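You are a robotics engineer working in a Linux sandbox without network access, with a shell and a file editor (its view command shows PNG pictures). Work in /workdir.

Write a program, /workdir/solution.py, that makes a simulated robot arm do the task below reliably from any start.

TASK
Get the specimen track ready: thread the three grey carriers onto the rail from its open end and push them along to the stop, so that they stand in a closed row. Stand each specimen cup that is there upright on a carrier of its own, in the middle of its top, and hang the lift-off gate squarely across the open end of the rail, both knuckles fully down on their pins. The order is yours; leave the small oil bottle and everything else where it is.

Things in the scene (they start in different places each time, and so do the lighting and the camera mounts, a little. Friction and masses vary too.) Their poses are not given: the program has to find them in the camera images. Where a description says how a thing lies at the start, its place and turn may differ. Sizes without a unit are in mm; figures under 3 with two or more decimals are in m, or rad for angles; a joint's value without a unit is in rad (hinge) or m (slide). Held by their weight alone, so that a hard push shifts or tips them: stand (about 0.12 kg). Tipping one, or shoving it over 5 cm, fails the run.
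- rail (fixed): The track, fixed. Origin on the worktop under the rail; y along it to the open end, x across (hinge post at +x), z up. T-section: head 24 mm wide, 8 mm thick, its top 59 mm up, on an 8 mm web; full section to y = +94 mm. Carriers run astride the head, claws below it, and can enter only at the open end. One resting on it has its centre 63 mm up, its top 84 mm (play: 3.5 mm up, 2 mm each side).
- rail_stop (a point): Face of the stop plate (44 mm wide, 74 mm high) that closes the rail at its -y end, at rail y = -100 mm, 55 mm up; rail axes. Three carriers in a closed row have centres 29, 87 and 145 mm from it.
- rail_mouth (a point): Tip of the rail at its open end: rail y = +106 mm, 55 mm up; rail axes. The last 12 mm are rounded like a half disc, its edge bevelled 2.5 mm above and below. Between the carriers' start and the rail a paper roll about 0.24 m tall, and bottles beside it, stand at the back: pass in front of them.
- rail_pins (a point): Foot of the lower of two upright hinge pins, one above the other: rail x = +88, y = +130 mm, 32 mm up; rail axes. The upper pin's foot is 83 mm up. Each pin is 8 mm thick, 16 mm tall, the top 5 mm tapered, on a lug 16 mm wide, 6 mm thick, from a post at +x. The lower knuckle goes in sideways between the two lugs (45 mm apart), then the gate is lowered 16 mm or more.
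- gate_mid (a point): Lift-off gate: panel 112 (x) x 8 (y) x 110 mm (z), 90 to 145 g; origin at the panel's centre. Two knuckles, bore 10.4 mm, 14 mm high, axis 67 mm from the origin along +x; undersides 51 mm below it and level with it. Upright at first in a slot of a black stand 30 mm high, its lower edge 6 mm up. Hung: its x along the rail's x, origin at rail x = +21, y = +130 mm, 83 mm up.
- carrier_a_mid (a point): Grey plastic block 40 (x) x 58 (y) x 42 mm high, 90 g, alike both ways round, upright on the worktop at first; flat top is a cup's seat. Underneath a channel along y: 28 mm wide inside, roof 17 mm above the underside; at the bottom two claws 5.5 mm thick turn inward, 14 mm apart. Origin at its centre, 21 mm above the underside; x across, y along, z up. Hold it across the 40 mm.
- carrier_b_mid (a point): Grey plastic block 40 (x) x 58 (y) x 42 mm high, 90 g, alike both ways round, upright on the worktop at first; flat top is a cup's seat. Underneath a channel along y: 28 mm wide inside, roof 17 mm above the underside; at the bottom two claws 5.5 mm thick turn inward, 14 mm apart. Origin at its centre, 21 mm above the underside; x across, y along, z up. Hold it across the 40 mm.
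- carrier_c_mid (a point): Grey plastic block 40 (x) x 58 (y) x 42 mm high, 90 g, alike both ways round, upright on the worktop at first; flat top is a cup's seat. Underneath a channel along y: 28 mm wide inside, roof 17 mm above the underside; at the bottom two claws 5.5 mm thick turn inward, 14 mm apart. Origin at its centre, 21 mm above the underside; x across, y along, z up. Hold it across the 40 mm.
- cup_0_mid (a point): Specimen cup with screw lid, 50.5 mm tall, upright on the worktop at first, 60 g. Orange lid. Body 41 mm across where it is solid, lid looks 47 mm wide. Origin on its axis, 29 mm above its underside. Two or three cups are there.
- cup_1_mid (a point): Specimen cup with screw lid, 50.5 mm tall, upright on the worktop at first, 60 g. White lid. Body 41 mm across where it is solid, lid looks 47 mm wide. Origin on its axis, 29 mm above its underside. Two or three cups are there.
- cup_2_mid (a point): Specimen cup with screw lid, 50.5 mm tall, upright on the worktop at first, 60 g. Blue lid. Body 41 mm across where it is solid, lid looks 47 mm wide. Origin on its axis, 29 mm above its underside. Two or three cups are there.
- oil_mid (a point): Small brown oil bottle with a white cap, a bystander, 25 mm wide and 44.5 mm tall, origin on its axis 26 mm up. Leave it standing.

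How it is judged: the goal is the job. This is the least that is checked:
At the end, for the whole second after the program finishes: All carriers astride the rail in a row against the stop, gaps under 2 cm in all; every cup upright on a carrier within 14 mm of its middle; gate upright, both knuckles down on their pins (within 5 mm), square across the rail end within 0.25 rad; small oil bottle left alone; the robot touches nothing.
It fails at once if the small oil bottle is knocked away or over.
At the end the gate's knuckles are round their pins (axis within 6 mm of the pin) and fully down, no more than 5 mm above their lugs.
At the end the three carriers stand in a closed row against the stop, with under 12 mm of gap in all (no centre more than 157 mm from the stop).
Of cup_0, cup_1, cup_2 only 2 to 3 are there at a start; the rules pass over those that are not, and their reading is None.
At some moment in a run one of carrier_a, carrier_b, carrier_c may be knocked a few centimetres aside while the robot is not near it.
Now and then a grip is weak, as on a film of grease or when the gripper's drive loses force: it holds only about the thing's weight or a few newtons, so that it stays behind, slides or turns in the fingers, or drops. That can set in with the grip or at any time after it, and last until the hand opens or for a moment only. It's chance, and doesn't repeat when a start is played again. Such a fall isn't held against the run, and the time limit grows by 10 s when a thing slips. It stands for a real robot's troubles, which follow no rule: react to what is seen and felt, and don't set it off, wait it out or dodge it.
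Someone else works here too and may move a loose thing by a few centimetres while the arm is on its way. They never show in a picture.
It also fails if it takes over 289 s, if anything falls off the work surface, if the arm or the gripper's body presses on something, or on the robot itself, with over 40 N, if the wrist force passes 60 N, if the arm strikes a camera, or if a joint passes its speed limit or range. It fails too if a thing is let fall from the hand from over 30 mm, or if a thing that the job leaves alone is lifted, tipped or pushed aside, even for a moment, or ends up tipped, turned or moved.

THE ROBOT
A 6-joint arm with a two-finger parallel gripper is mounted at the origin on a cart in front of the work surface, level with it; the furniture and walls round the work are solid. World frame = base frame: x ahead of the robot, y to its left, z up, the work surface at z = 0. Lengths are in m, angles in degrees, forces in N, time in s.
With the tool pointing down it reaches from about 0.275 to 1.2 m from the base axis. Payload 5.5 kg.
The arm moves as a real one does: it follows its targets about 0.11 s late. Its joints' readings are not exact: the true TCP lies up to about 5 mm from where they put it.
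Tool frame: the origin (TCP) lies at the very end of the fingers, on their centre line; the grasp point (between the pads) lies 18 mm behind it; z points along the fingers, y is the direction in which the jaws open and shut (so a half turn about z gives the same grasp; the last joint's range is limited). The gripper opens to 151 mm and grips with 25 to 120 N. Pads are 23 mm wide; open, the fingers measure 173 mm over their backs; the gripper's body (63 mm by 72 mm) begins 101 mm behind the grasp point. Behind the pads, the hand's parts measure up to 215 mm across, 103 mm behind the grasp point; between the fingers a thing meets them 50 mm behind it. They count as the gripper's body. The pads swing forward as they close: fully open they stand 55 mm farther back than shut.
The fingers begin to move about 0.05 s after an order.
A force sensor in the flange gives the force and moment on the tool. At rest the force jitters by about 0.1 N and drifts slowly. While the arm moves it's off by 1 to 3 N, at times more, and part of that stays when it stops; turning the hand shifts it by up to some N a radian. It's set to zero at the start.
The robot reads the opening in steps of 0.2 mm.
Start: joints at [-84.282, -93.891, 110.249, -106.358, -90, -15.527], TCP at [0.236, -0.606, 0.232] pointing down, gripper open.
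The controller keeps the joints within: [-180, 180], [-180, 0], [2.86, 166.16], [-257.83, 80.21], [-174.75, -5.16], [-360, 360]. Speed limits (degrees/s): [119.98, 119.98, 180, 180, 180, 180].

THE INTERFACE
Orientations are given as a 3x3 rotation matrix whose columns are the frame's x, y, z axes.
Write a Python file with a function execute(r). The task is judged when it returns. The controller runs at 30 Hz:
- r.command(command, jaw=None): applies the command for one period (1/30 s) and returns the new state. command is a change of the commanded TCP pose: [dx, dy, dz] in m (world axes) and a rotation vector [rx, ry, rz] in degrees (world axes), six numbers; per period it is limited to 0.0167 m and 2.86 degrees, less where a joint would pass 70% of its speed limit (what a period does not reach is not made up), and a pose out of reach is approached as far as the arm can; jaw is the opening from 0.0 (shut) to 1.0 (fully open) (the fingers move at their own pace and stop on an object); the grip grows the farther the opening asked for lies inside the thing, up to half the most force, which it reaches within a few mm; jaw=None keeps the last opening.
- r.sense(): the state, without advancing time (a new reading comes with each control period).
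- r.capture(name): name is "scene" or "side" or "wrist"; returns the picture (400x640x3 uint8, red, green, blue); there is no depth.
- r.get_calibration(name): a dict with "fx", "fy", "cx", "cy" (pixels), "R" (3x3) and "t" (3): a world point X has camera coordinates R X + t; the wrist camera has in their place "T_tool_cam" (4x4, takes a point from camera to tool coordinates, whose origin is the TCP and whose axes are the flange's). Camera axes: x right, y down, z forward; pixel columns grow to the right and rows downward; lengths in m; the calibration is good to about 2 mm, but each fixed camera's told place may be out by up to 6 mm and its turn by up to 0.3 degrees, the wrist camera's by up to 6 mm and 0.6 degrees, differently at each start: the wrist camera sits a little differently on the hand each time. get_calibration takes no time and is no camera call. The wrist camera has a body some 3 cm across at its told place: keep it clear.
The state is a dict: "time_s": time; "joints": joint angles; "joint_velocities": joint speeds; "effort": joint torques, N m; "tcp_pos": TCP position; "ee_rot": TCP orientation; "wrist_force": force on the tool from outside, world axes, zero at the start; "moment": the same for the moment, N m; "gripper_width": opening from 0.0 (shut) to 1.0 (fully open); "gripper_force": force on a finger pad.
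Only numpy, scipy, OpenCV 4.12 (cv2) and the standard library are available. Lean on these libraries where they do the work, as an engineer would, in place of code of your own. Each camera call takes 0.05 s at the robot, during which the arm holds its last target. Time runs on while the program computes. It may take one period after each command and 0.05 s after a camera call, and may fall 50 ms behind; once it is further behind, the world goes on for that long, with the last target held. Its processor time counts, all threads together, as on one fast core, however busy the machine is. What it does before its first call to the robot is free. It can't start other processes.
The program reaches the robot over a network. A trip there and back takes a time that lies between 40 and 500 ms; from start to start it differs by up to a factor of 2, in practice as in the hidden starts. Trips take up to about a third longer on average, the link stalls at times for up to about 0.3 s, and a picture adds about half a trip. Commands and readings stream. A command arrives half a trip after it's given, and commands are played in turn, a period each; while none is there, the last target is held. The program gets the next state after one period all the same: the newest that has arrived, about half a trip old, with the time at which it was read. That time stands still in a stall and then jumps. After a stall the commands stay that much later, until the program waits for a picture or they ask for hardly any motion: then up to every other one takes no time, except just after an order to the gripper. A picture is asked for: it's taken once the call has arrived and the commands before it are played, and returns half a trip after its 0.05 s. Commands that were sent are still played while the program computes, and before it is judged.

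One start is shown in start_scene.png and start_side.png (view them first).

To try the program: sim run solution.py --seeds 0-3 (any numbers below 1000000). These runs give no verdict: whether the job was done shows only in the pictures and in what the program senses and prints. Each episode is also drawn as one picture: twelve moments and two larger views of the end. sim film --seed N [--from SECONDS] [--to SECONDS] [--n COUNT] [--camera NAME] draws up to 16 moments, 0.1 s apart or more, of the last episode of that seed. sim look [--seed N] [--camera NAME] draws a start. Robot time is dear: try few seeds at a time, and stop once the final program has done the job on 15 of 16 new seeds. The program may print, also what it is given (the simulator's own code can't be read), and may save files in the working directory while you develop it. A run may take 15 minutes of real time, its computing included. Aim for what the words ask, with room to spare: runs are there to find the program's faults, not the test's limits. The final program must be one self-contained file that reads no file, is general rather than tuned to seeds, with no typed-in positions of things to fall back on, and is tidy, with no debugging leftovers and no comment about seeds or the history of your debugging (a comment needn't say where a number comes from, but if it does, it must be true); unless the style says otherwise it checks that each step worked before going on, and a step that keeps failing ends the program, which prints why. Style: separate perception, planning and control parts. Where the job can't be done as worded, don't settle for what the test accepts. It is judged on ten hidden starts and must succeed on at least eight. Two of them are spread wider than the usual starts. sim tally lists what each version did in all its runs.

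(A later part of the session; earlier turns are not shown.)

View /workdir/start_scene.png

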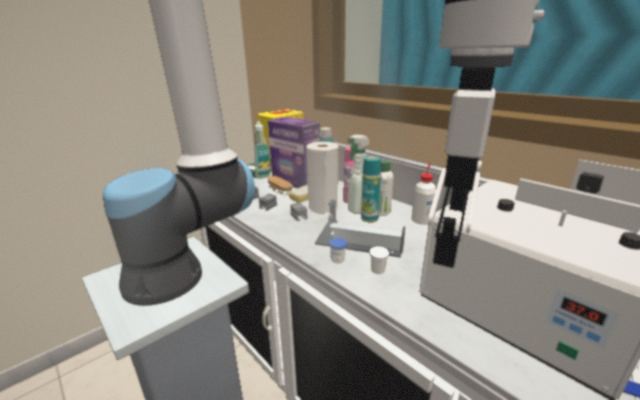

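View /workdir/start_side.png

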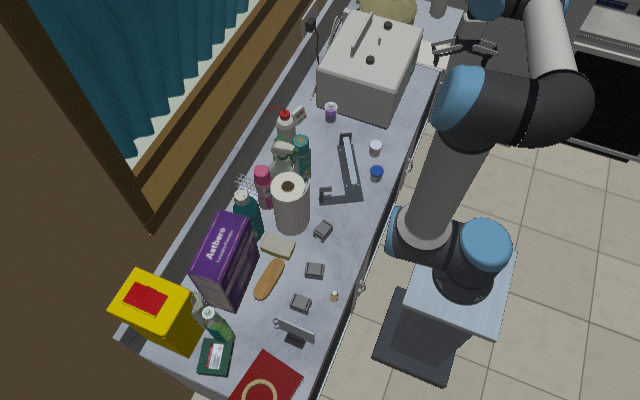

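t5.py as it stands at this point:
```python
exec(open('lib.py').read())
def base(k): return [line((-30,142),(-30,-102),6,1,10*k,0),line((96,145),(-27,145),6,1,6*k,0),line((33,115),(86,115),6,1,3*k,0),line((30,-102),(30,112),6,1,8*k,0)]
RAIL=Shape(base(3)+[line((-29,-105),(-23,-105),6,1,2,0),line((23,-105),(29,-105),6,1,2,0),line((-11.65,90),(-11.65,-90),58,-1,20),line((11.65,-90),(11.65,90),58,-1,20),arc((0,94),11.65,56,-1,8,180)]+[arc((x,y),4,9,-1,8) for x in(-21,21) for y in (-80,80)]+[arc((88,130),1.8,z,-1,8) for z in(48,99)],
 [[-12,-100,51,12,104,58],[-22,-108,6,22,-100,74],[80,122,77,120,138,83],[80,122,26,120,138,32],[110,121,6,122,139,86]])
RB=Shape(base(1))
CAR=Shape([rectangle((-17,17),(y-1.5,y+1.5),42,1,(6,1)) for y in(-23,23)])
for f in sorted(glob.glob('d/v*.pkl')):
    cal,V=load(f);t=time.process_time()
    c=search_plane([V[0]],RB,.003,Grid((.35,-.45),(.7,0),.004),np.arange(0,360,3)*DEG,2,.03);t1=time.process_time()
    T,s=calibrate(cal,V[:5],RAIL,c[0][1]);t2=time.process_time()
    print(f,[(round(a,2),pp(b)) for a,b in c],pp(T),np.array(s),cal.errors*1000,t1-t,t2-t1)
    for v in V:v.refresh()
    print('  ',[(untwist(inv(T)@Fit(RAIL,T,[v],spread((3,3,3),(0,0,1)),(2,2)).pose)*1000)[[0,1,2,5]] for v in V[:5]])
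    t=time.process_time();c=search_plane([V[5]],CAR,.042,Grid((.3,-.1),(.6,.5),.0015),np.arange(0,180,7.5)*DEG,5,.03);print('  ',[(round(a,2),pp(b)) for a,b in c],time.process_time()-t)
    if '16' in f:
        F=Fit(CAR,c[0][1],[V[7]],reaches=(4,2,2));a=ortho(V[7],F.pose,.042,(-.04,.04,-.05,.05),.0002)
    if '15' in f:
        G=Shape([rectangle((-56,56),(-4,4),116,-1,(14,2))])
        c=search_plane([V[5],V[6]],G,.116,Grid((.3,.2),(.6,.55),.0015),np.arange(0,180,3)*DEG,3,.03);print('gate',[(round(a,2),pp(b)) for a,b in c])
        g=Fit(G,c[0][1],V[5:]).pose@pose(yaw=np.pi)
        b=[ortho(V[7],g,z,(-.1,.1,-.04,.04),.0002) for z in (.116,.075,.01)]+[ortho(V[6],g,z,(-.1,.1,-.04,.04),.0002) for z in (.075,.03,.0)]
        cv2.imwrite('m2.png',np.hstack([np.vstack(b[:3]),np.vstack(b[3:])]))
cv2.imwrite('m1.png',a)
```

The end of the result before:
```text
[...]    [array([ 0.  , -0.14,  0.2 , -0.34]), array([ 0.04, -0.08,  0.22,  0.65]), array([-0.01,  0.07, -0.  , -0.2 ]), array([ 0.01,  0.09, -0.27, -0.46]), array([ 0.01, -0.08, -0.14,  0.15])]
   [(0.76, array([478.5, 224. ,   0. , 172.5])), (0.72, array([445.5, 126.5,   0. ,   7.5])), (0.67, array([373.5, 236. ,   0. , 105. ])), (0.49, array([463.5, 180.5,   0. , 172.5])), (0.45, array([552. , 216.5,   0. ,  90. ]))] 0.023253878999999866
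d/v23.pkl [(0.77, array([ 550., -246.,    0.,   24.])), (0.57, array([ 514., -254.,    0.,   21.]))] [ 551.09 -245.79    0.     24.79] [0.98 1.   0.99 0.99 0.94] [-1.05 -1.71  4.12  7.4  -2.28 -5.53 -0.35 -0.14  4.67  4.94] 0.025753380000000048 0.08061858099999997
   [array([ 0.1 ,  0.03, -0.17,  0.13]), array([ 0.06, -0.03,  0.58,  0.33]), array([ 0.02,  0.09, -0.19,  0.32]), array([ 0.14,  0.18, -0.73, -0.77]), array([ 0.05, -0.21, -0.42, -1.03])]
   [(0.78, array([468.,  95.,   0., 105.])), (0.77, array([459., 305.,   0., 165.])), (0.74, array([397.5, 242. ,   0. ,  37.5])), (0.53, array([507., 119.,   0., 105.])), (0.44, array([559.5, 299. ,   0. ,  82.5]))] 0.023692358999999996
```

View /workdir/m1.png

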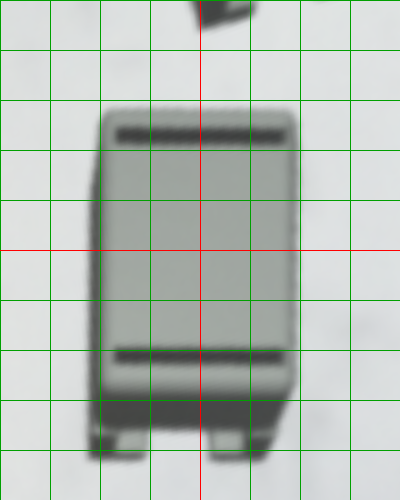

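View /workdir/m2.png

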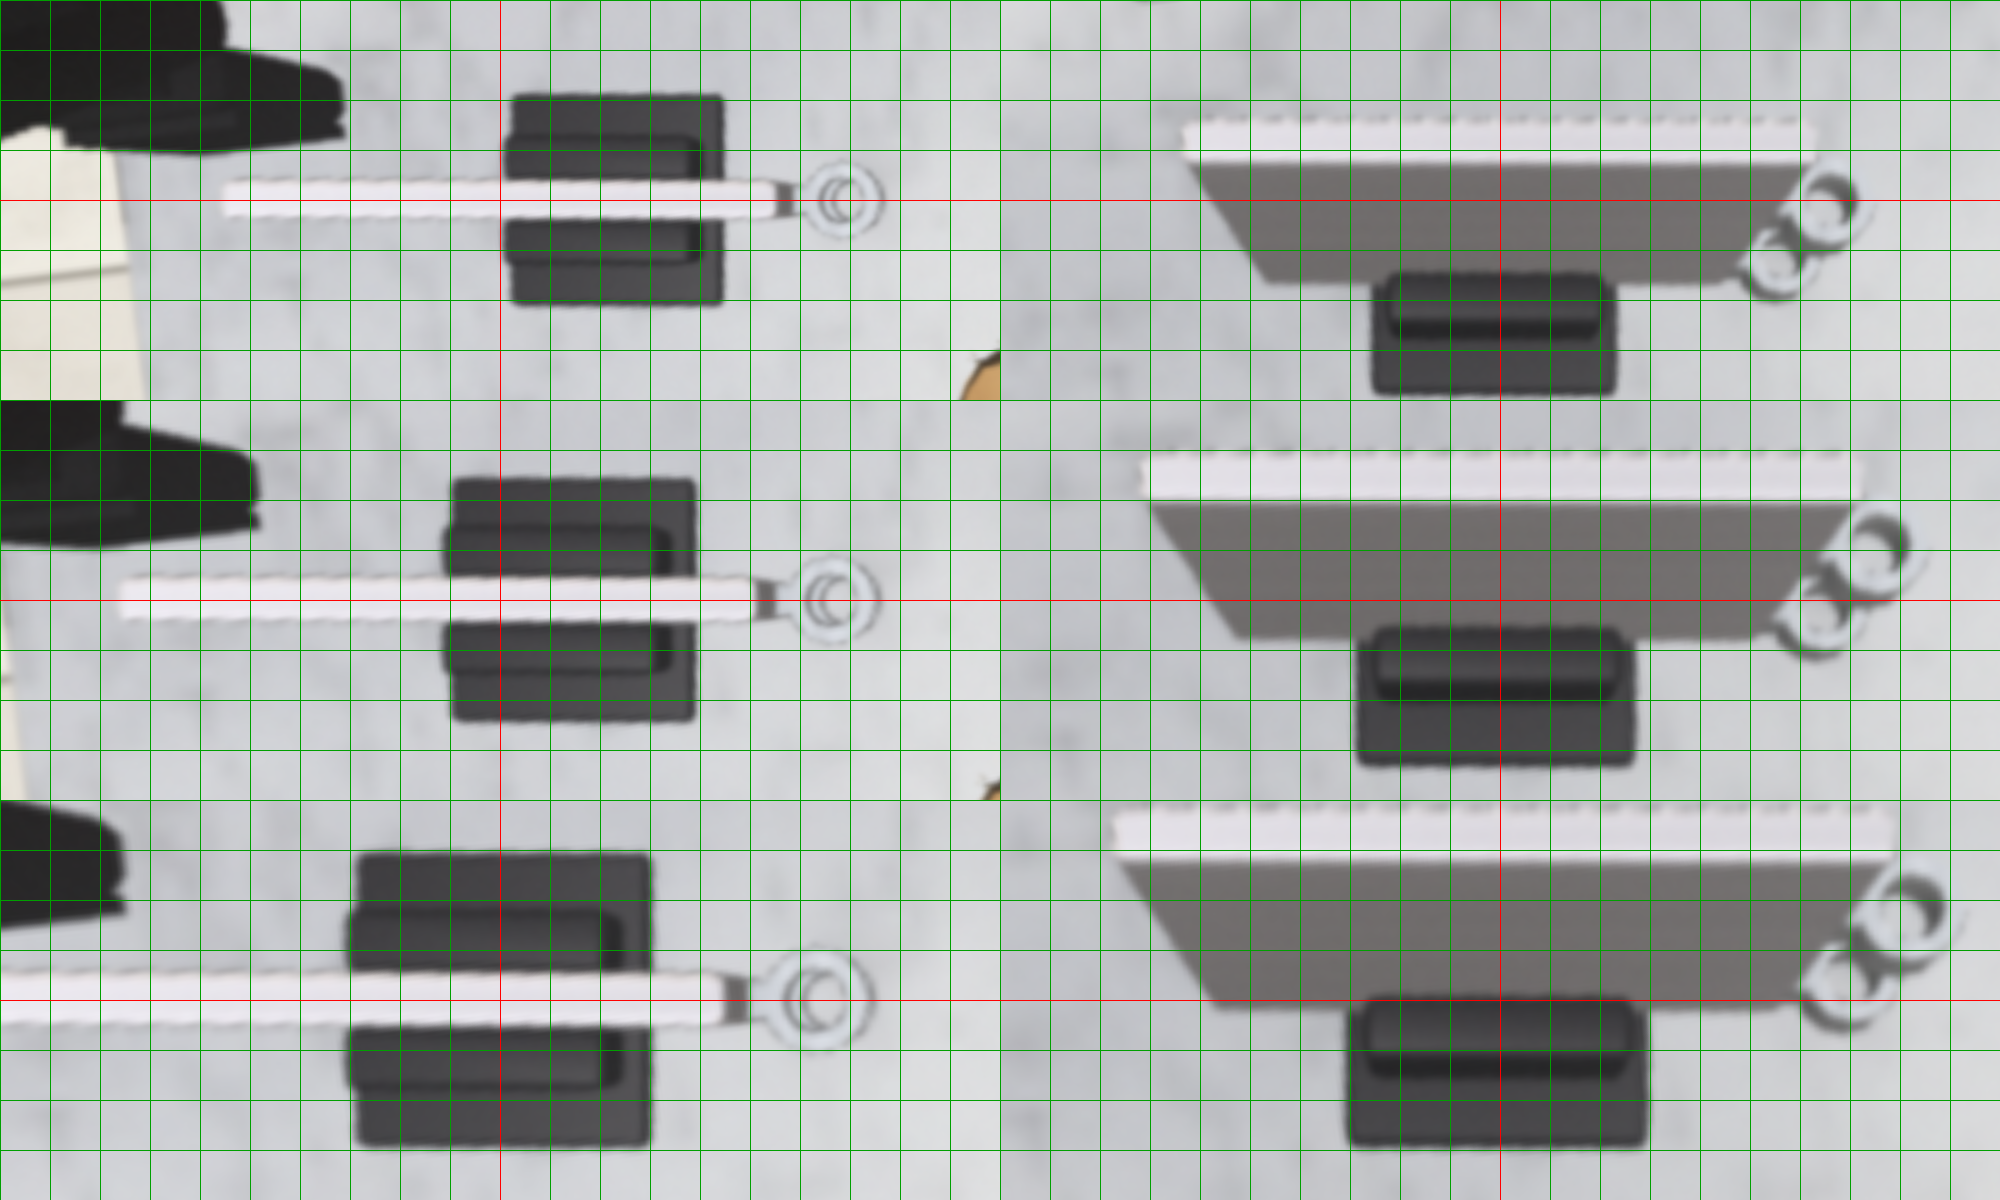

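```bash
cd /workdir; cat > t6.py <<'E'
exec(open('t5.py').read().split("for f in sorted")[0])
from scipy.optimize import least_squares
def car(p): return Shape([rectangle((-p[0],p[0]),(y-p[2],y+p[2]),p[3],1,(8,2)) for y in(-p[1],p[1])]+[line((s*7.5+3*0,k*p[4]),(s*13.5,k*p[4]),p[5],-1,3) if s*k<0 else line((s*13.5,k*p[4]),(s*7.5,k*p[4]),p[5],-1,3) for s in(1,-1) for k in(1,-1)],[[-20,-29,17,20,29,41],[-20,-29,0,-14,29,17],[14,-29,0,20,29,17]])
def gate(p): return Shape([rectangle((-p[0],p[0]),(-p[1],p[1]),p[2],-1,(20,0)),line((p[0],-3),(p[0],3),p[2],-1,3),line((-p[0],3),(-p[0],-3),p[2],-1,3)]+[a for z in (p[5],p[5]-51) for a in (arc((p[6],0),p[3],z,-1,16),arc((p[6],0),p[4],z,1,12))],[[-56,-4,6,56,4,115],[60,-7,61,74,7,74]])
for f in sorted(glob.glob('d/v*.pkl')):
    cal,V=load(f)
    c=search_plane([V[0]],RB,.003,Grid((.35,-.45),(.7,0),.004),np.arange(0,360,3)*DEG,2,.03)
    T,s=calibrate(cal,V[:5],RAIL,c[0][1])
    for v in V:v.refresh()
    M=[Matches(v,RAIL,T,2) for v in V[:5]];e0=cal.errors.copy();f0=cal.focal.copy()
    def res(x,sf,sk):
        cal.errors=x[3:13];r=[]
        for m in M:
            X=apply(inv(cal.true_pose(m.view.reported_tool)@cal.mount)@T@pose(x[0],x[1],0,x[2]),m.points);u=X[:,:2]/X[:,2:]
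            r.append(((u*(1+x[14]*(u**2).sum(1,keepdims=True))*f0*(1+x[13])+cal.centre-m.targets)*m.normals).sum(1))
        return np.r_[np.concatenate(r),.3*x[3:6]/.004,.3*x[6:9]/.007,.3*x[9:13]/.0035,.3*x[13]/sf,.3*x[14]/sk]
    for sf,sk in ((1e-6,1e-6),(.01,1e-6),(.01,.05)):
        o=least_squares(res,np.r_[0,0,0,e0,0,0],args=(sf,sk),loss='cauchy',f_scale=.3,x_scale=.001);print(f,round(o.cost,2),o.x[3:]*1000)
    cal.errors=e0
    def dims(mk,p0,T,views):
        x=np.r_[0,0,0,p0]
        for it in range(3):
            M=[Matches(v,mk(x[3:]),T@pose(x[0]*MM,x[1]*MM,0,x[2]*DEG),2) for v in views]
            def res(x):
                r=[];sh=mk(x[3:])
                for m in M: m.points=sh.points[m.found];r.append(m.residuals(T@pose(x[0]*MM,x[1]*MM,0,x[2]*DEG))[0])
                return np.r_[np.concatenate(r),(x[3:]-p0)*.2]
            x=least_squares(res,x,loss='cauchy',f_scale=.3).x
        return x[3:]
    p0=np.array([17,22,1.5,42,29,5.5])
    if '12' not in f:
      c=search_plane([V[6]],car(p0),.042,Grid((.3,.15),(.6,.35),.0015),np.arange(0,180,7.5)*DEG,1,.03)
      F=Fit(car(p0),c[0][1],V[6:],reaches=(3,2,2));print('  car',F.support,dims(car,p0,F.pose,V[6:]))
    G=Shape([rectangle((-56,56),(-4,4),116,-1,(14,2))]);g0=np.array([55.6,3.6,116,8.3,5.3,75,67])
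    c=search_plane([V[5],V[6]],G,.116,Grid((.3,.2),(.6,.55),.0015),np.arange(-90,90,3)*DEG,3,.03)
    F=Fit(gate(g0),c[0][1],V[5:],reaches=(3,2,2));print('  gate',[round(a,2) for a,b in c],F.support,dims(gate,g0,F.pose,V[5:]))
E
OMP_NUM_THREADS=1 python3 t6.py
```

```text
d/v10.pkl 13.21 [ 2.7  -1.24 -4.63  3.36  4.2   4.17  3.5  -0.82  4.82  3.2   0.    0.  ]
d/v10.pkl 13.21 [ 2.72 -1.22 -4.76  3.41  4.16  4.16  3.45 -0.81  4.84  3.18  0.32  0.  ]
d/v10.pkl 12.97 [ 3.   -1.47 -4.37  3.3   3.35  5.05  3.72 -2.08  5.48  2.8  -0.18  3.91]
  car 0.20930232558139536 [15.22 22.    2.05 40.61 29.    5.5 ]
  gate [0.81, 0.55, 0.55] 0.8067226890756303 [ 55.     3.32 115.38   7.92   5.58  73.29  66.65]
d/v12.pkl 13.05 [-0.93  1.76  3.87  3.87  5.42 -2.01  0.95 -0.16  5.33  4.32 -0.    0.  ]
d/v12.pkl 13.05 [-0.94  1.74  4.02  3.82  5.45 -2.    0.98 -0.15  5.29  4.33 -0.38  0.  ]
d/v12.pkl 12.99 [-0.82  1.61  4.33  3.73  5.1  -1.55  1.04 -0.65  5.51  4.11 -1.01  2.32]
  gate [0.84, 0.59, 0.57] 0.8167330677290837 [ 55.41   3.62 114.58   8.09   5.57  72.97  66.68]
d/v15.pkl 14.43 [ 3.96  2.03  3.16 12.01  4.94 -1.13  0.51  0.53  4.96  3.81 -0.    0.  ]
d/v15.pkl 14.42 [ 3.92  1.95  3.59 11.85  5.03 -1.08  0.69  0.47  4.87  3.85 -1.09  0.  ]
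d/v15.pkl 14.32 [ 4.09  1.79  3.91 11.74  4.53 -0.45  0.74 -0.17  5.16  3.54 -1.72  3.08]
  car 0.2441860465116279 [16.68 22.    2.13 42.07 29.    5.5 ]
  gate [0.7, 0.49, 0.48] 0.8594377510040161 [ 55.48   3.56 114.58   8.1    5.46  73.49  66.83]
d/v16.pkl 13.14 [ 0.92 -3.21  2.58  5.23 -2.81 -3.6  -1.73  0.53  4.99  4.91  0.   -0.  ]
d/v16.pkl 13.08 [ 1.05 -3.07  1.79  5.75 -3.11 -3.6  -1.71  0.    5.56  4.77  2.47 -0.  ]
d/v16.pkl 13.07 [ 0.99 -2.99  1.57  5.8  -2.93 -3.8  -1.62  0.21  5.42  4.87  2.79 -0.84]
  car 0.23255813953488372 [17.33 22.    1.   41.19 29.    5.5 ]
  gate [0.65, 0.5, 0.48] 0.8554216867469879 [ 55.11   3.47 114.67   8.16   5.52  73.54  66.7 ]
d/v23.pkl 14.13 [-0.86 -2.12  5.09  7.35 -2.7  -5.69 -0.8  -1.58  6.14  5.07 -0.    0.  ]
d/v23.pkl 14.08 [-0.96 -2.24  5.92  7.06 -2.51 -5.62 -0.52 -1.69  5.97  5.18 -2.07  0.  ]
d/v23.pkl 14.07 [-0.91 -2.31  6.05  7.   -2.67 -5.44 -0.51 -1.92  6.08  5.11 -2.27  0.88]
  car 0.9302325581395349 [16.86 21.98  1.45 42.68 29.    5.5 ]
  gate [0.78, 0.61, 0.56] 0.832 [ 55.11   3.37 115.38   8.08   5.44  73.07  67.12]
```

```bash
cd /workdir; cat > part_det.py <<'E'
# ======================================================================================
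# Perception: the things of the job
# ======================================================================================
# Frames: the rail's and the gate's are those of the task; a carrier's, a cup's and the oil
# bottle's have their origin in the middle of the underside. Edge models are in mm.

CARRIER_WIDTH, CARRIER_LENGTH, CARRIER_HEIGHT = 40 * MM, 58 * MM, 42 * MM
CUP_WIDTH, LID_WIDTH, CUP_HEIGHT = 41 * MM, 47 * MM, 50.5 * MM
GATE_THICKNESS, GATE_IN_STAND, KNUCKLE_X = 8 * MM, 61 * MM, 67 * MM
OIL_HEIGHT = 44.5 * MM
STOP_Y, MOUTH_Y, RIDING_Z, RIDING_PLAY = -100 * MM, 106 * MM, 42 * MM, 3.5 * MM
SEAT_Z = RIDING_Z + CARRIER_HEIGHT
HUNG = pose(21 * MM, 130 * MM, 83 * MM)


def rail_base_edges(density):
    return [line((-30, 142), (-30, -102), 6, 1, 10 * density, 0), line((96, 145), (-27, 145), 6, 1, 6 * density, 0),
            line((33, 115), (86, 115), 6, 1, 3 * density, 0), line((30, -102), (30, 112), 6, 1, 8 * density, 0)]


RAIL_BASE = Shape(rail_base_edges(1))
RAIL = Shape(
    rail_base_edges(3)
    + [line((-29, -105), (-23, -105), 6, 1, 2, 0), line((23, -105), (29, -105), 6, 1, 2, 0)]
    + [line((-11.65, 90), (-11.65, -90), 58, -1, 20), line((11.65, -90), (11.65, 90), 58, -1, 20)]  # head
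    + [arc((0, 94), 11.65, 56, -1, 8, span=180)]  # its tip
    + [arc((x, y), 4, 9, -1, 8) for x in (-21, 21) for y in (-80, 80)]  # screws
    + [arc((88, 130), 1.8, z, -1, 8) for z in (48, 99)],  # pin tips
    boxes=[(-12.5, -100, 51, 12.5, 105, 57.5), (-22, -108, 6, 22, -100, 74), (79, 121, 77, 120, 139, 83),
           (79, 121, 26, 120, 139, 32), (108, 120, 6, 123, 140, 86)])

STRIPE_EDGES = [rectangle((-16.9, 16.9), (y - 1.5, y + 1.5), 42.5, 1, (8, 2)) for y in (-22, 22)]
CLAW_EDGES = [line((k * (x + 2.5), k * 29), (k * (x - 2.5), k * 29), 5.5, -1, 4) for x in (-10.5, 10.5) for k in (1, -1)]
STRIPES = Shape(STRIPE_EDGES)
CARRIER = Shape(STRIPE_EDGES + CLAW_EDGES, boxes=[(-20, -29, 17, 20, 29, 41), (-20, -29, 0, -14, 29, 17),
                                                  (14, -29, 0, 20, 29, 17)])

LID_MIXES = {"orange": (0.8, 0.0, -0.8), "blue": (-0.8, 0.0, 0.8), "white": (0.3, 0.59, 0.11)}
LIDS = {colour: Shape([arc((0, 0), 23.2, 50, -1, 48)], mix=mix) for colour, mix in LID_MIXES.items()}
OIL_CAP = Shape([arc((0, 0), 7.2, 44, -1, 16)], mix=(0.0, 0.3, 0.7))

GATE_TOP_EDGES = [rectangle((-55.2, 55.2), (-3.45, 3.45), 54.5, -1, (20, 4))]
RING_EDGES = [arc((67, 0), radius, z, sign, 20) for z in (13, -38) for radius, sign in ((8.1, -1), (5.5, 1))]
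GATE_TOP = Shape(GATE_TOP_EDGES)
GATE = Shape(GATE_TOP_EDGES + RING_EDGES,
             boxes=[(-56, -4, -55, 56, 4, 53.5), (59.5, -6, 0, 74.5, 6, 12), (61, -8, 0, 73, 8, 12)])
STAND = Shape([rectangle((-30, 30), (-30, 30), 6, 1, (8, 8), 0)])

# Solids for clearance and hiding: x from, x to, y from, y to, top, rounding of the outline.
SOLIDS = {
    "rail": [(-30, 30, -105, 145, 9, 0), (30, 126, 115, 145, 6, 0), (-12, 12, -100, 106, 59, 0),
             (-22, 22, -108, -100, 74, 0), (80, 123, 121, 139, 99, 0)],
    "carrier": [(-20, 20, -29, 29, 42, 0)],
    "cup": [(0, 0, 0, 0, 50.5, 23.5)],
    "oil": [(0, 0, 0, 0, 44.5, 14)],
    "gate": [(-56, 56, -4, 4, 55, 0), (67, 67, 0, 0, 14, 9)],
    "stand": [(-30, 30, -30, 30, 6, 0), (-25, 25, -13, 13, 30, 0)],
}
SOLIDS = {kind: np.array(parts) * MM for kind, parts in SOLIDS.items()}

WORK_AREA = (0.29, -0.56), (0.70, 0.56)  # the stretch of worktop that is searched


def bounds(kind, underside=0.0):
    """Boxes round the solids of a kind of thing."""
    return np.array([(x0 - r, y0 - r, underside, x1 + r, y1 + r, top) for x0, x1, y0, y1, top, r in SOLIDS[kind]])


def search_grid(view, cell, near=None, radius=0.1):
    """Cells round `near`, or else over the part of the work area below the camera."""
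    if near is None:
        near, radius = view.tool[:2, 3], 0.8 * view.camera[2, 3]
    low, high = np.maximum(near - radius, WORK_AREA[0]), np.minimum(near + radius, WORK_AREA[1])
    return Grid(low, np.maximum(high, low + cell), cell)


def colour_at(view, T, radius, z):
    """Median colour on a level circle round a thing's axis."""
    circle = arc((0, 0), radius, z, 0, 16)[:, :3]
    at = view.pixels(apply(T, circle))
    at = np.round(at[view.sees(at)]).astype(int)
    return np.median(view.rgb[at[:, 1], at[:, 0]], 0) if len(at) else np.zeros(3)


def find_rail(view):
    """A rough pose of the rail, good enough to calibrate from."""
    guess = search_plane([view], RAIL_BASE, 3 * MM, search_grid(view, 4 * MM), np.arange(0, 360, 3) * DEG, 1, 0.03)
    return guess[0][1]


def find_carriers(view, base=0.0, near=None):
    """Upright carriers whose undersides are at height `base`."""
    grid = search_grid(view, 1.5 * MM, near, 0.16)
    found = []
    for score, guess in search_plane([view], STRIPES, base + 42.5 * MM, grid, np.arange(0, 180, 7.5) * DEG, 12, 0.01):
        if score < 0.35:
            break
        fit = Fit(STRIPES, shifted(guess, (0, 0, base)), [view], reaches=(3, 2, 2))
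        if fit.support > 0.75 and fit.coverage > 0.85:
            found.append(fit)
    kept = []
    for fit in sorted(found, key=lambda f: -f.hits):
        if all(gap(fit.pose, other) > 0.036 for other in kept) and looks_like_carrier(view, fit.pose):
            kept.append(fit.pose)
    return kept


def looks_like_carrier(view, T):
    """Is the top between the stripes an even grey?"""
    spots = [(x, y, 42) for x in (-13, -6, 0, 6, 13) for y in (-16, -8, 0, 8, 16)]
    at = np.round(view.pixels(apply(T, np.array(spots) * MM))).astype(int)
    colours = view.rgb[at[:, 1].clip(0, view.rgb.shape[0] - 1), at[:, 0].clip(0, view.rgb.shape[1] - 1)]
    mean = colours.mean(0)
    return np.ptp(mean) < 0.3 * mean.max() and np.ptp(colours.mean(1)) < 0.3 * mean.mean()


def lid_colour(view, T):
    """The name of the lid's colour if the top of a cup at T is evenly coloured, else None."""
    inner, outer = (colour_at(view, T, radius, CUP_HEIGHT) for radius in (6 * MM, 19 * MM))
    if np.abs(inner - outer).max() > 0.12 * outer.max():
        return None
    red, green, blue = outer
    if red > 2 * blue and red > 1.4 * green and green > 1.1 * blue:
        return "orange"
    if blue > 1.8 * red and blue > 1.3 * green:
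        return "blue"
    around = colour_at(view, T, 32 * MM, CUP_HEIGHT)
    if np.ptp(outer) < 0.25 * outer.max() and outer.mean() > 0.95 * around.mean():
        return "white"
    return None


def find_cups(view, base=0.0, near=None):
    """Upright cups whose undersides are at height `base`, by lid colour."""
    grid = search_grid(view, 1.5 * MM, near, 0.16)
    found = {}
    for colour, lid in LIDS.items():
        for score, guess in search_plane([view], lid, base + 50 * MM, grid, [0.0], 3, 0.02):
            if score < 0.25:
                break
            fit = Fit(lid, shifted(guess, (0, 0, base)), [view], spread((5, 5, 0), (0, 0, 0)), (3, 2, 2))
            if fit.support > 0.7 and fit.coverage > 0.6 and lid_colour(view, fit.pose) == colour:
                found[colour] = fit.pose
                break
    return found


def find_oil(view):
    """The oil bottle: a white cap on a brown shoulder."""
    for score, guess in search_plane([view], OIL_CAP, 44 * MM, search_grid(view, 1.5 * MM), [0.0], 8, 0.01):
        if score < 0.4:
            break
        cap, shoulder = colour_at(view, guess, 3 * MM, OIL_HEIGHT), colour_at(view, guess, 10.5 * MM, 27 * MM)
        if np.ptp(cap) < 0.25 * cap.max() and shoulder[0] - shoulder[2] > 0.25 * shoulder[0]:
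            fit = Fit(OIL_CAP, guess, [view], spread((3, 3, 0), (0, 0, 0)), (2, 2))
            if fit.support > 0.7 and fit.coverage > 0.9:
                return fit.pose
    return None


def stand_under(gate):
    return shifted(gate, (0, 0, -gate[2, 3]))


def find_gate(views, near=None):
    """The gate upright in its stand: the best fit of top edge, knuckles and stand together."""
    grid = search_grid(views[-1], 1.5 * MM, near, 0.12)
    top = GATE_IN_STAND + 54.5 * MM
    best, best_score = None, 0.0
    for _, guess in search_plane(views, GATE_TOP, top, grid, np.arange(0, 180, 3) * DEG, 5, 0.012):
        for turn in (0, np.pi):
            fit = Fit(GATE, guess @ pose(z=GATE_IN_STAND, yaw=turn), views, spread((5, 5, 0), (0, 0, 3)), (5, 3, 2))
            stand = Fit(STAND, stand_under(fit.pose), views, spread((2, 2, 0), (0, 0, 2)), (4, 2),
                        screens=[(fit.pose, GATE.boxes)])
            if fit.support > 0.5 and stand.support > 0.5 and fit.hits + stand.hits > best_score:
                best, best_score = fit.pose, fit.hits + stand.hits
    return best


class ClutterMap:
    """Distance to whatever is neither bare worktop nor a thing of the job, all taken as tall."""

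    HEIGHT = 0.27

    def __init__(self, sightings):
        """`sightings` pairs each view with the (kind, pose) of the known things."""
        self.grid = Grid((0.2, -0.62), (0.8, 0.62), 3 * MM)
        free = np.zeros(self.grid.size[::-1], bool)
        for view, things in sightings:
            free |= self._bare_worktop(view) | self._covered(view, things)
        free = cv2.morphologyEx(free.astype(np.uint8), cv2.MORPH_CLOSE, np.ones((7, 7)))
        front_edge = np.median([row.argmax() for row in free if row.any()])
        free[:, :int(front_edge) + 6] = 1
        outside, inside = (cv2.distanceTransform(m, cv2.DIST_L2, 5) for m in (free, 1 - free))
        self.distances = (outside - inside) * self.grid.cell

    def _bare_worktop(self, view):
        """The largest patch of the worktop plane that no edge crosses."""
        levels = np.log(view.rgb + 10)
        slope = np.hypot(cv2.Sobel(levels, cv2.CV_32F, 1, 0), cv2.Sobel(levels, cv2.CV_32F, 0, 1)).max(2) / 8
        slope, in_sight = view.from_above(cv2.dilate(slope, np.ones((3, 3))), self.grid, 0.0)
        even = cv2.morphologyEx(((slope < 0.03) & in_sight).astype(np.uint8), cv2.MORPH_OPEN, np.ones((3, 3)))
        _, labels = cv2.connectedComponents(even, connectivity=4)
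        (first, _), (last, _) = self.grid.index(WORK_AREA).astype(int)
        front = labels[:, first:(first + last) // 2]
        patch = labels == np.bincount(front[front > 0], minlength=2).argmax()
        return cv2.dilate(patch.astype(np.uint8), np.ones((3, 3))) > 0

    def _covered(self, view, things):
        """The cells that known things cover or hide in a view."""
        covered = np.zeros(view.clear.shape, np.uint8)
        for kind, T in things:
            for x0, y0, _, x1, y1, top in bounds(kind):
                corners = view.pixels(apply(T, box_corners((x0, x1), (y0, y1), (-T[2, 3], top))))
                cv2.fillConvexPoly(covered, cv2.convexHull(corners.astype(np.int32)), 1)
        covered, in_sight = view.from_above(covered, self.grid, 0.0)
        return (covered > 0) & in_sight

    def distance(self, points):
        at = np.clip(np.round(self.grid.index(points[..., :2])), 0, np.array(self.grid.size) - 1).astype(int)
        return np.maximum(self.distances[at[..., 1], at[..., 0]], points[..., 2] - self.HEIGHT)


E
cat > t7.py <<'E'
exec(open('lib.py').read())
out=[]
for f in sorted(glob.glob('d/v*.pkl')):
    cal,V=load(f)
    T,s=calibrate(cal,V[:5],RAIL,find_rail(V[0]))
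    for v in V:v.refresh()
    print(f);th=[('rail',T)]
    for i,v in enumerate(V):
        t=time.process_time();c=find_carriers(v);u=find_cups(v);o=find_oil(v)
        print(' ',i,[pp(a).round().tolist() for a in c],{k:pp(a)[:2].round(1).tolist() for k,a in u.items()},o is not None and pp(o)[:2],round(time.process_time()-t,2))
        if i<7: th+=[('carrier',a) for a in c]+[('cup',a) for a in u.values()]+([('oil',o)] if o is not None else [])
    for vs in ([V[5]],[V[6]],[V[7]],V[5:7],[V[4]]):
        t=time.process_time();g=find_gate(vs);print('  gate',g is not None and pp(g),round(time.process_time()-t,2))
    g=find_gate(V[5:7]);th+=[('gate',g),('stand',stand_under(g))]
    t=time.process_time();m=ClutterMap([(v,th) for v in V[:7]]);print(time.process_time()-t)
    im=V[3].from_above(V[3].rgb,m.grid,0)[0];im[190:]=V[4].from_above(V[4].rgb,m.grid,0)[0][190:];im[270:]=V[5].from_above(V[5].rgb,m.grid,0)[0][270:]
    im[m.distances<0,0]+=70;out.append(cv2.resize(np.clip(im[::-1,:,::-1],0,255).astype('u1'),None,fx=2,fy=2))
cv2.imwrite('m1.png',np.hstack(out))
E
OMP_NUM_THREADS=1 python3 t7.py
```

View /workdir/m1.png

```text
d/v10.pkl
  0 [] {'blue': [391.5, -324.8], 'white': [394.6, -427.8]} False 0.09
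  1 [[478.0, -20.0, 0.0, 58.0]] {'blue': [389.5, -328.5]} False 0.09
  2 [[478.0, -20.0, 0.0, 58.0]] {} False 0.09
  3 [[478.0, -20.0, 0.0, 58.0]] {'blue': [392.3, -325.8], 'white': [395.1, -429.2]} False 0.09
  4 [[478.0, -20.0, -0.0, 58.0], [436.0, 176.0, 0.0, 28.0], [451.0, 269.0, 0.0, 120.0]] {} [338.06  95.01] 0.11
  5 [[436.0, 176.0, -0.0, 29.0], [478.0, -20.0, 0.0, 58.0], [452.0, 268.0, -0.0, 120.0]] {} [338.44  91.45] 0.1
  6 [] {} False 0.08
  7 [[435.0, 176.0, 0.0, 29.0], [452.0, 268.0, -0.0, 120.0]] {} [334.89  88.94] 0.08
  gate [451.66 382.09  61.    15.41] 0.15
  gate [451.83 382.2   61.    15.51] 0.12
  gate [452.01 382.17  61.    15.44] 0.12
  gate [451.76 382.16  61.    15.48] 0.14
  gate False 0.17
0.13677569299999992
d/v12.pkl
  0 [] {'orange': [469.4, -333.9], 'blue': [366.3, -338.5]} False 0.09
  1 [[455.0, 13.0, 0.0, 164.0]] {'orange': [468.3, -337.5], 'white': [475.6, -430.8]} False 0.09
  2 [] {} False 0.07
  3 [[456.0, 14.0, -0.0, 164.0]] {'orange': [470.2, -334.8], 'white': [477.6, -427.8]} False 0.09
  4 [[377.0, 234.0, 0.0, 77.0], [456.0, 13.0, 0.0, 164.0], [465.0, 277.0, 0.0, 2.0]] {} [361.83 306.29] 0.1
  5 [[456.0, 14.0, 0.0, 164.0], [377.0, 233.0, -0.0, 77.0], [464.0, 278.0, -0.0, 2.0]] {} False 0.09
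  6 [] {} False 0.08
  7 [[464.0, 277.0, -0.0, 2.0]] {} False 0.07
  gate [444.91 385.43  61.   -17.77] 0.14
  gate [444.97 385.6   61.   -17.78] 0.11
  gate [445.29 385.78  61.   -17.89] 0.12
  gate [444.93 385.54  61.   -17.77] 0.14
  gate False 0.17
0.12080911599999977
d/v15.pkl
  0 [] {'orange': [462.3, -234.9], 'blue': [383.5, -316.1]} False 0.08
  1 [] {'orange': [461.1, -237.7], 'blue': [381.8, -319.6]} False 0.08
  2 [] {'orange': [461.7, -236.7]} False 0.07
  3 [] {'orange': [463.0, -235.9], 'blue': [384.0, -317.1]} False 0.08
  4 [[363.0, 224.0, -0.0, 158.0], [463.0, 183.0, 0.0, 32.0], [476.0, 109.0, 0.0, 33.0]] {'orange': [463.7, -240.0]} [358.76 128.59] 0.1
  5 [[364.0, 224.0, -0.0, 158.0], [476.0, 108.0, -0.0, 34.0], [465.0, 184.0, 0.0, 32.0]] {} [358.84 124.8 ] 0.09
  6 [] {} False 0.07
  7 [[462.0, 182.0, 0.0, 32.0]] {} [355.05 121.89] 0.07
  gate [453.5  382.57  61.    -7.1 ] 0.14
  gate [453.74 382.67  61.    -7.17] 0.11
  gate [453.9  382.88  61.    -7.26] 0.12
  gate [453.71 382.63  61.    -7.14] 0.14
  gate False 0.17
0.11854264599999986
d/v16.pkl
  0 [] {'blue': [607.9, -257.1], 'white': [354.5, -262.3]} False 0.08
  1 [] {'orange': [481.6, -422.1], 'blue': [607.1, -260.7], 'white': [352.7, -265.7]} False 0.08
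  2 [] {'white': [353.3, -264.6]} False 0.07
  3 [] {'orange': [483.7, -419.3], 'blue': [608.8, -258.3]} False 0.09
  4 [[374.0, 239.0, 0.0, 101.0], [447.0, 127.0, 0.0, 7.0], [478.0, 224.0, 0.0, 171.0]] {'blue': [609.1, -262.5], 'white': [355.9, -267.6]} [383.9 178.8] 0.11
  5 [[447.0, 127.0, 0.0, 7.0], [478.0, 224.0, 0.0, 171.0], [374.0, 238.0, -0.0, 101.0]] {} [383.42 175.25] 0.1
  6 [] {} False 0.08
  7 [[478.0, 224.0, -0.0, 171.0]] {} [380.69 172.86] 0.07
  gate [401.73 359.35  61.    16.18] 0.15
  gate [401.8  359.17  61.    16.23] 0.11
  gate [402.07 359.12  61.    16.32] 0.12
  gate [401.79 359.23  61.    16.21] 0.14
  gate False 0.17
0.12120614600000046
d/v23.pkl
  0 [] {'white': [396.6, -339.8]} False 0.09
  1 [[446.0, 79.0, 0.0, 103.0]] {'blue': [535.7, -397.4], 'white': [395.0, -343.8]} False 0.09
  2 [] {} False 0.08
  3 [] {'blue': [537.3, -394.6], 'white': [397.2, -341.1]} False 0.09
  4 [[399.0, 242.0, 0.0, 39.0], [461.0, 305.0, 0.0, 167.0], [467.0, 98.0, 0.0, 103.0]] {} [345.53 106.9 ] 0.11
  5 [[398.0, 243.0, -0.0, 39.0], [468.0, 96.0, 0.0, 103.0], [460.0, 305.0, 0.0, 167.0]] {} [345.71 104.17] 0.09
  6 [[458.0, 305.0, -0.0, 167.0]] {} False 0.08
  7 [[458.0, 305.0, -0.0, 167.0]] {} False 0.08
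  gate [457.19 405.28  61.   -13.04] 0.14
  gate [457.54 405.31  61.   -13.12] 0.11
  gate [457.95 405.2   61.   -13.1 ] 0.12
  gate [457.43 405.28  61.   -13.09] 0.14
  gate False 0.17
0.11749928499999918
```

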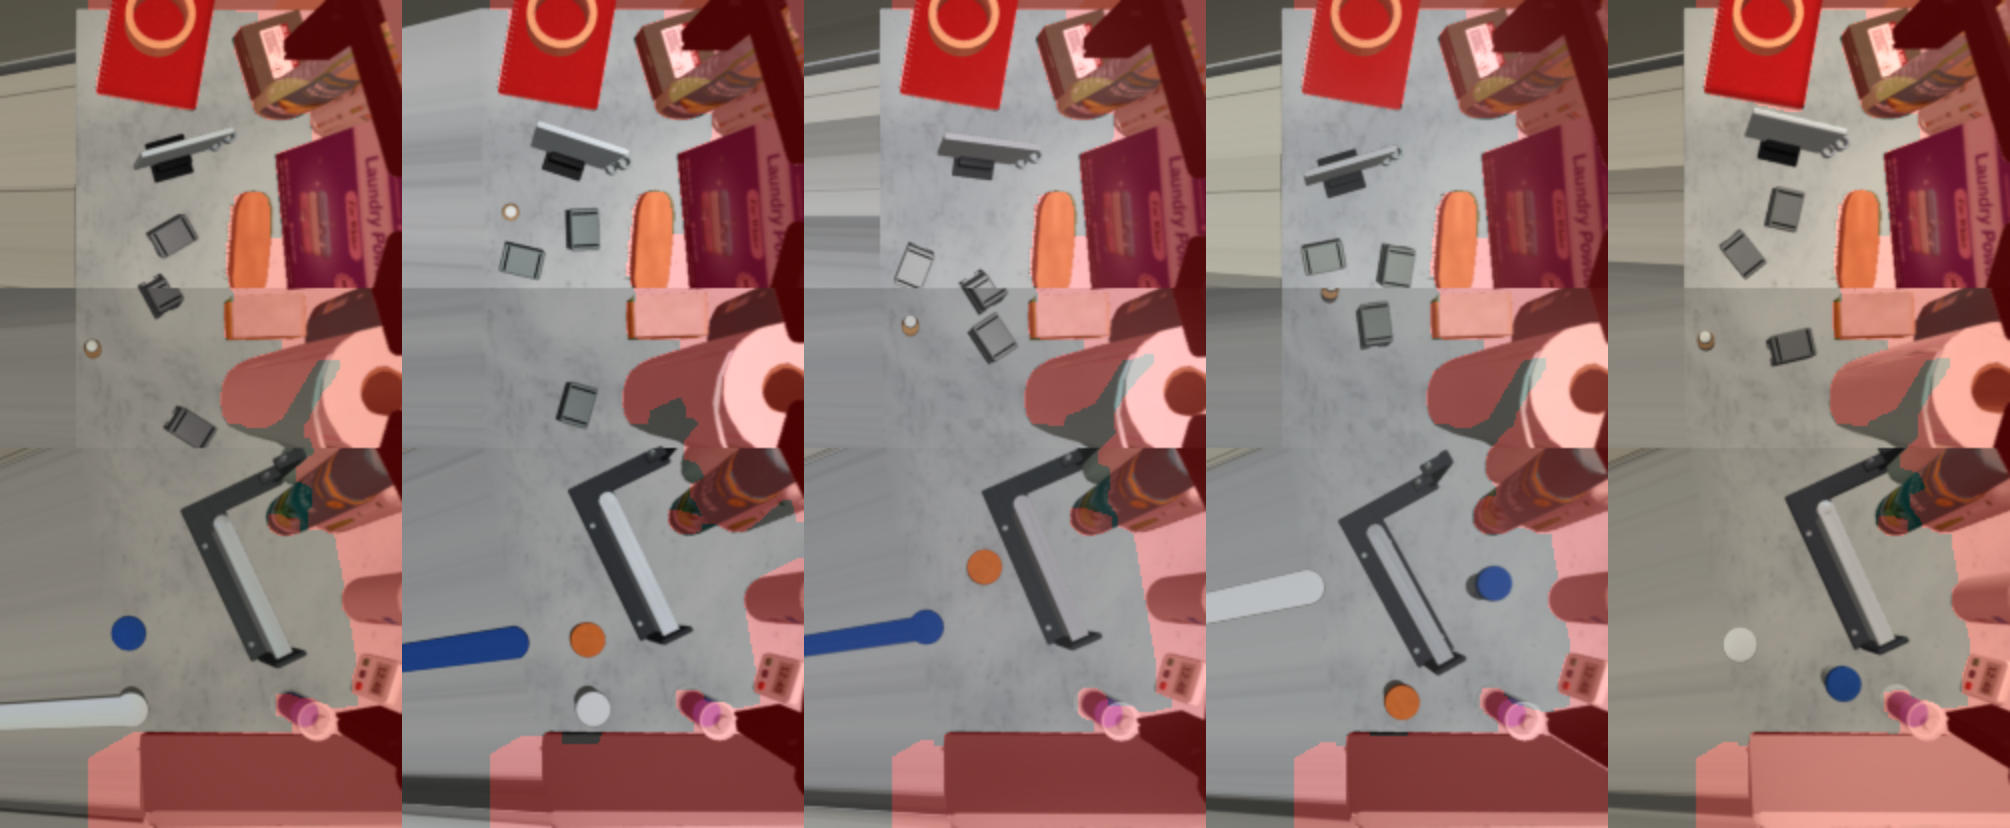

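```bash
cd /workdir; cat > t8.py <<'E'
exec(open('lib.py').read())
from scipy.optimize import least_squares
def dims(mk,p0,T,views):
    x=np.r_[0,0,0,p0]
    for R in (4,3,2,2):
        M=[Matches(v,mk(x[3:]),T@pose(x[0]*MM,x[1]*MM,0,x[2]*DEG),R) for v in views]
        def res(x):
            r=[];sh=mk(x[3:])
            for m in M: m.points=sh.points[m.found];r.append(m.residuals(T@pose(x[0]*MM,x[1]*MM,0,x[2]*DEG))[0])
            return np.r_[np.concatenate(r),(x[3:]-p0)*.05,x[2]*.01]
        x=least_squares(res,x,loss='cauchy',f_scale=R/5).x
    return x[3:]
out=[]
for f in sorted(glob.glob('d/v*.pkl')):
    cal,V=load(f)
    T,s=calibrate(cal,V[:5],RAIL,find_rail(V[0]))
    for v in V:v.refresh()
    U=[find_cups(v) for v in V[:5]]
    for k in LIDS:
        vs=[v for v,u in zip(V,U) if k in u]
        if len(vs)>2: print(f,k,dims(lambda p:Shape([arc((0,0),p[0],p[1],-1,48)],mix=LID_MIXES[k]),np.array([23.2,50]),[u[k] for u in U if k in u][0],vs))
    o=find_oil(V[4]);print('oil',dims(lambda p:Shape([arc((0,0),p[0],p[1],-1,24)],mix=OIL_CAP.mix),np.array([7.2,46]),o,[V[4],V[5],V[7]]))
    for c in find_carriers(V[7]):
        print('car',dims(lambda p:Shape([rectangle((-p[0],p[0]),(y-p[2],y+p[2]),p[3],1,(8,2)) for y in(-p[1],p[1])]),np.array([17,22,1.5,42.5]),c,[V[5],V[7]]))
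    for k,u in U[1].items():
        a,b=V[1].pixels(u[:3,3]+[0,0,.03]).astype(int);out.append(cv2.resize(cv2.getRectSubPix(V[1].rgb[:,:,::-1].astype('u1'),(100,100),(int(a),int(b))),None,fx=3.5,fy=3.5,interpolation=cv2.INTER_CUBIC))
cv2.imwrite('m1.png',np.vstack([np.hstack(out[:5]),np.hstack(out[5:10])]))
E
OMP_NUM_THREADS=1 python3 t8.py
```

View /workdir/m1.png

```text
d/v10.pkl blue [25.55 49.52]
oil [ 7.48 50.47]
car [17.39 21.84  1.58 45.36]
car [16.88 21.99  1.5  42.47]
d/v12.pkl orange [23.01 53.92]
oil [ 7.66 50.57]
car [16.92 21.94  1.53 42.92]
d/v15.pkl orange [23.18 55.47]
d/v15.pkl blue [22.86 55.96]
oil [ 7.7  50.29]
car [17.21 21.86  1.54 45.13]
d/v16.pkl blue [25.09 55.74]
d/v16.pkl white [22.63 55.79]
oil [ 7.54 50.  ]
car [16.94 21.96  1.64 42.82]
d/v23.pkl white [25.46 47.43]
oil [ 7.59 49.44]
car [17.02 22.    1.51 42.29]
```

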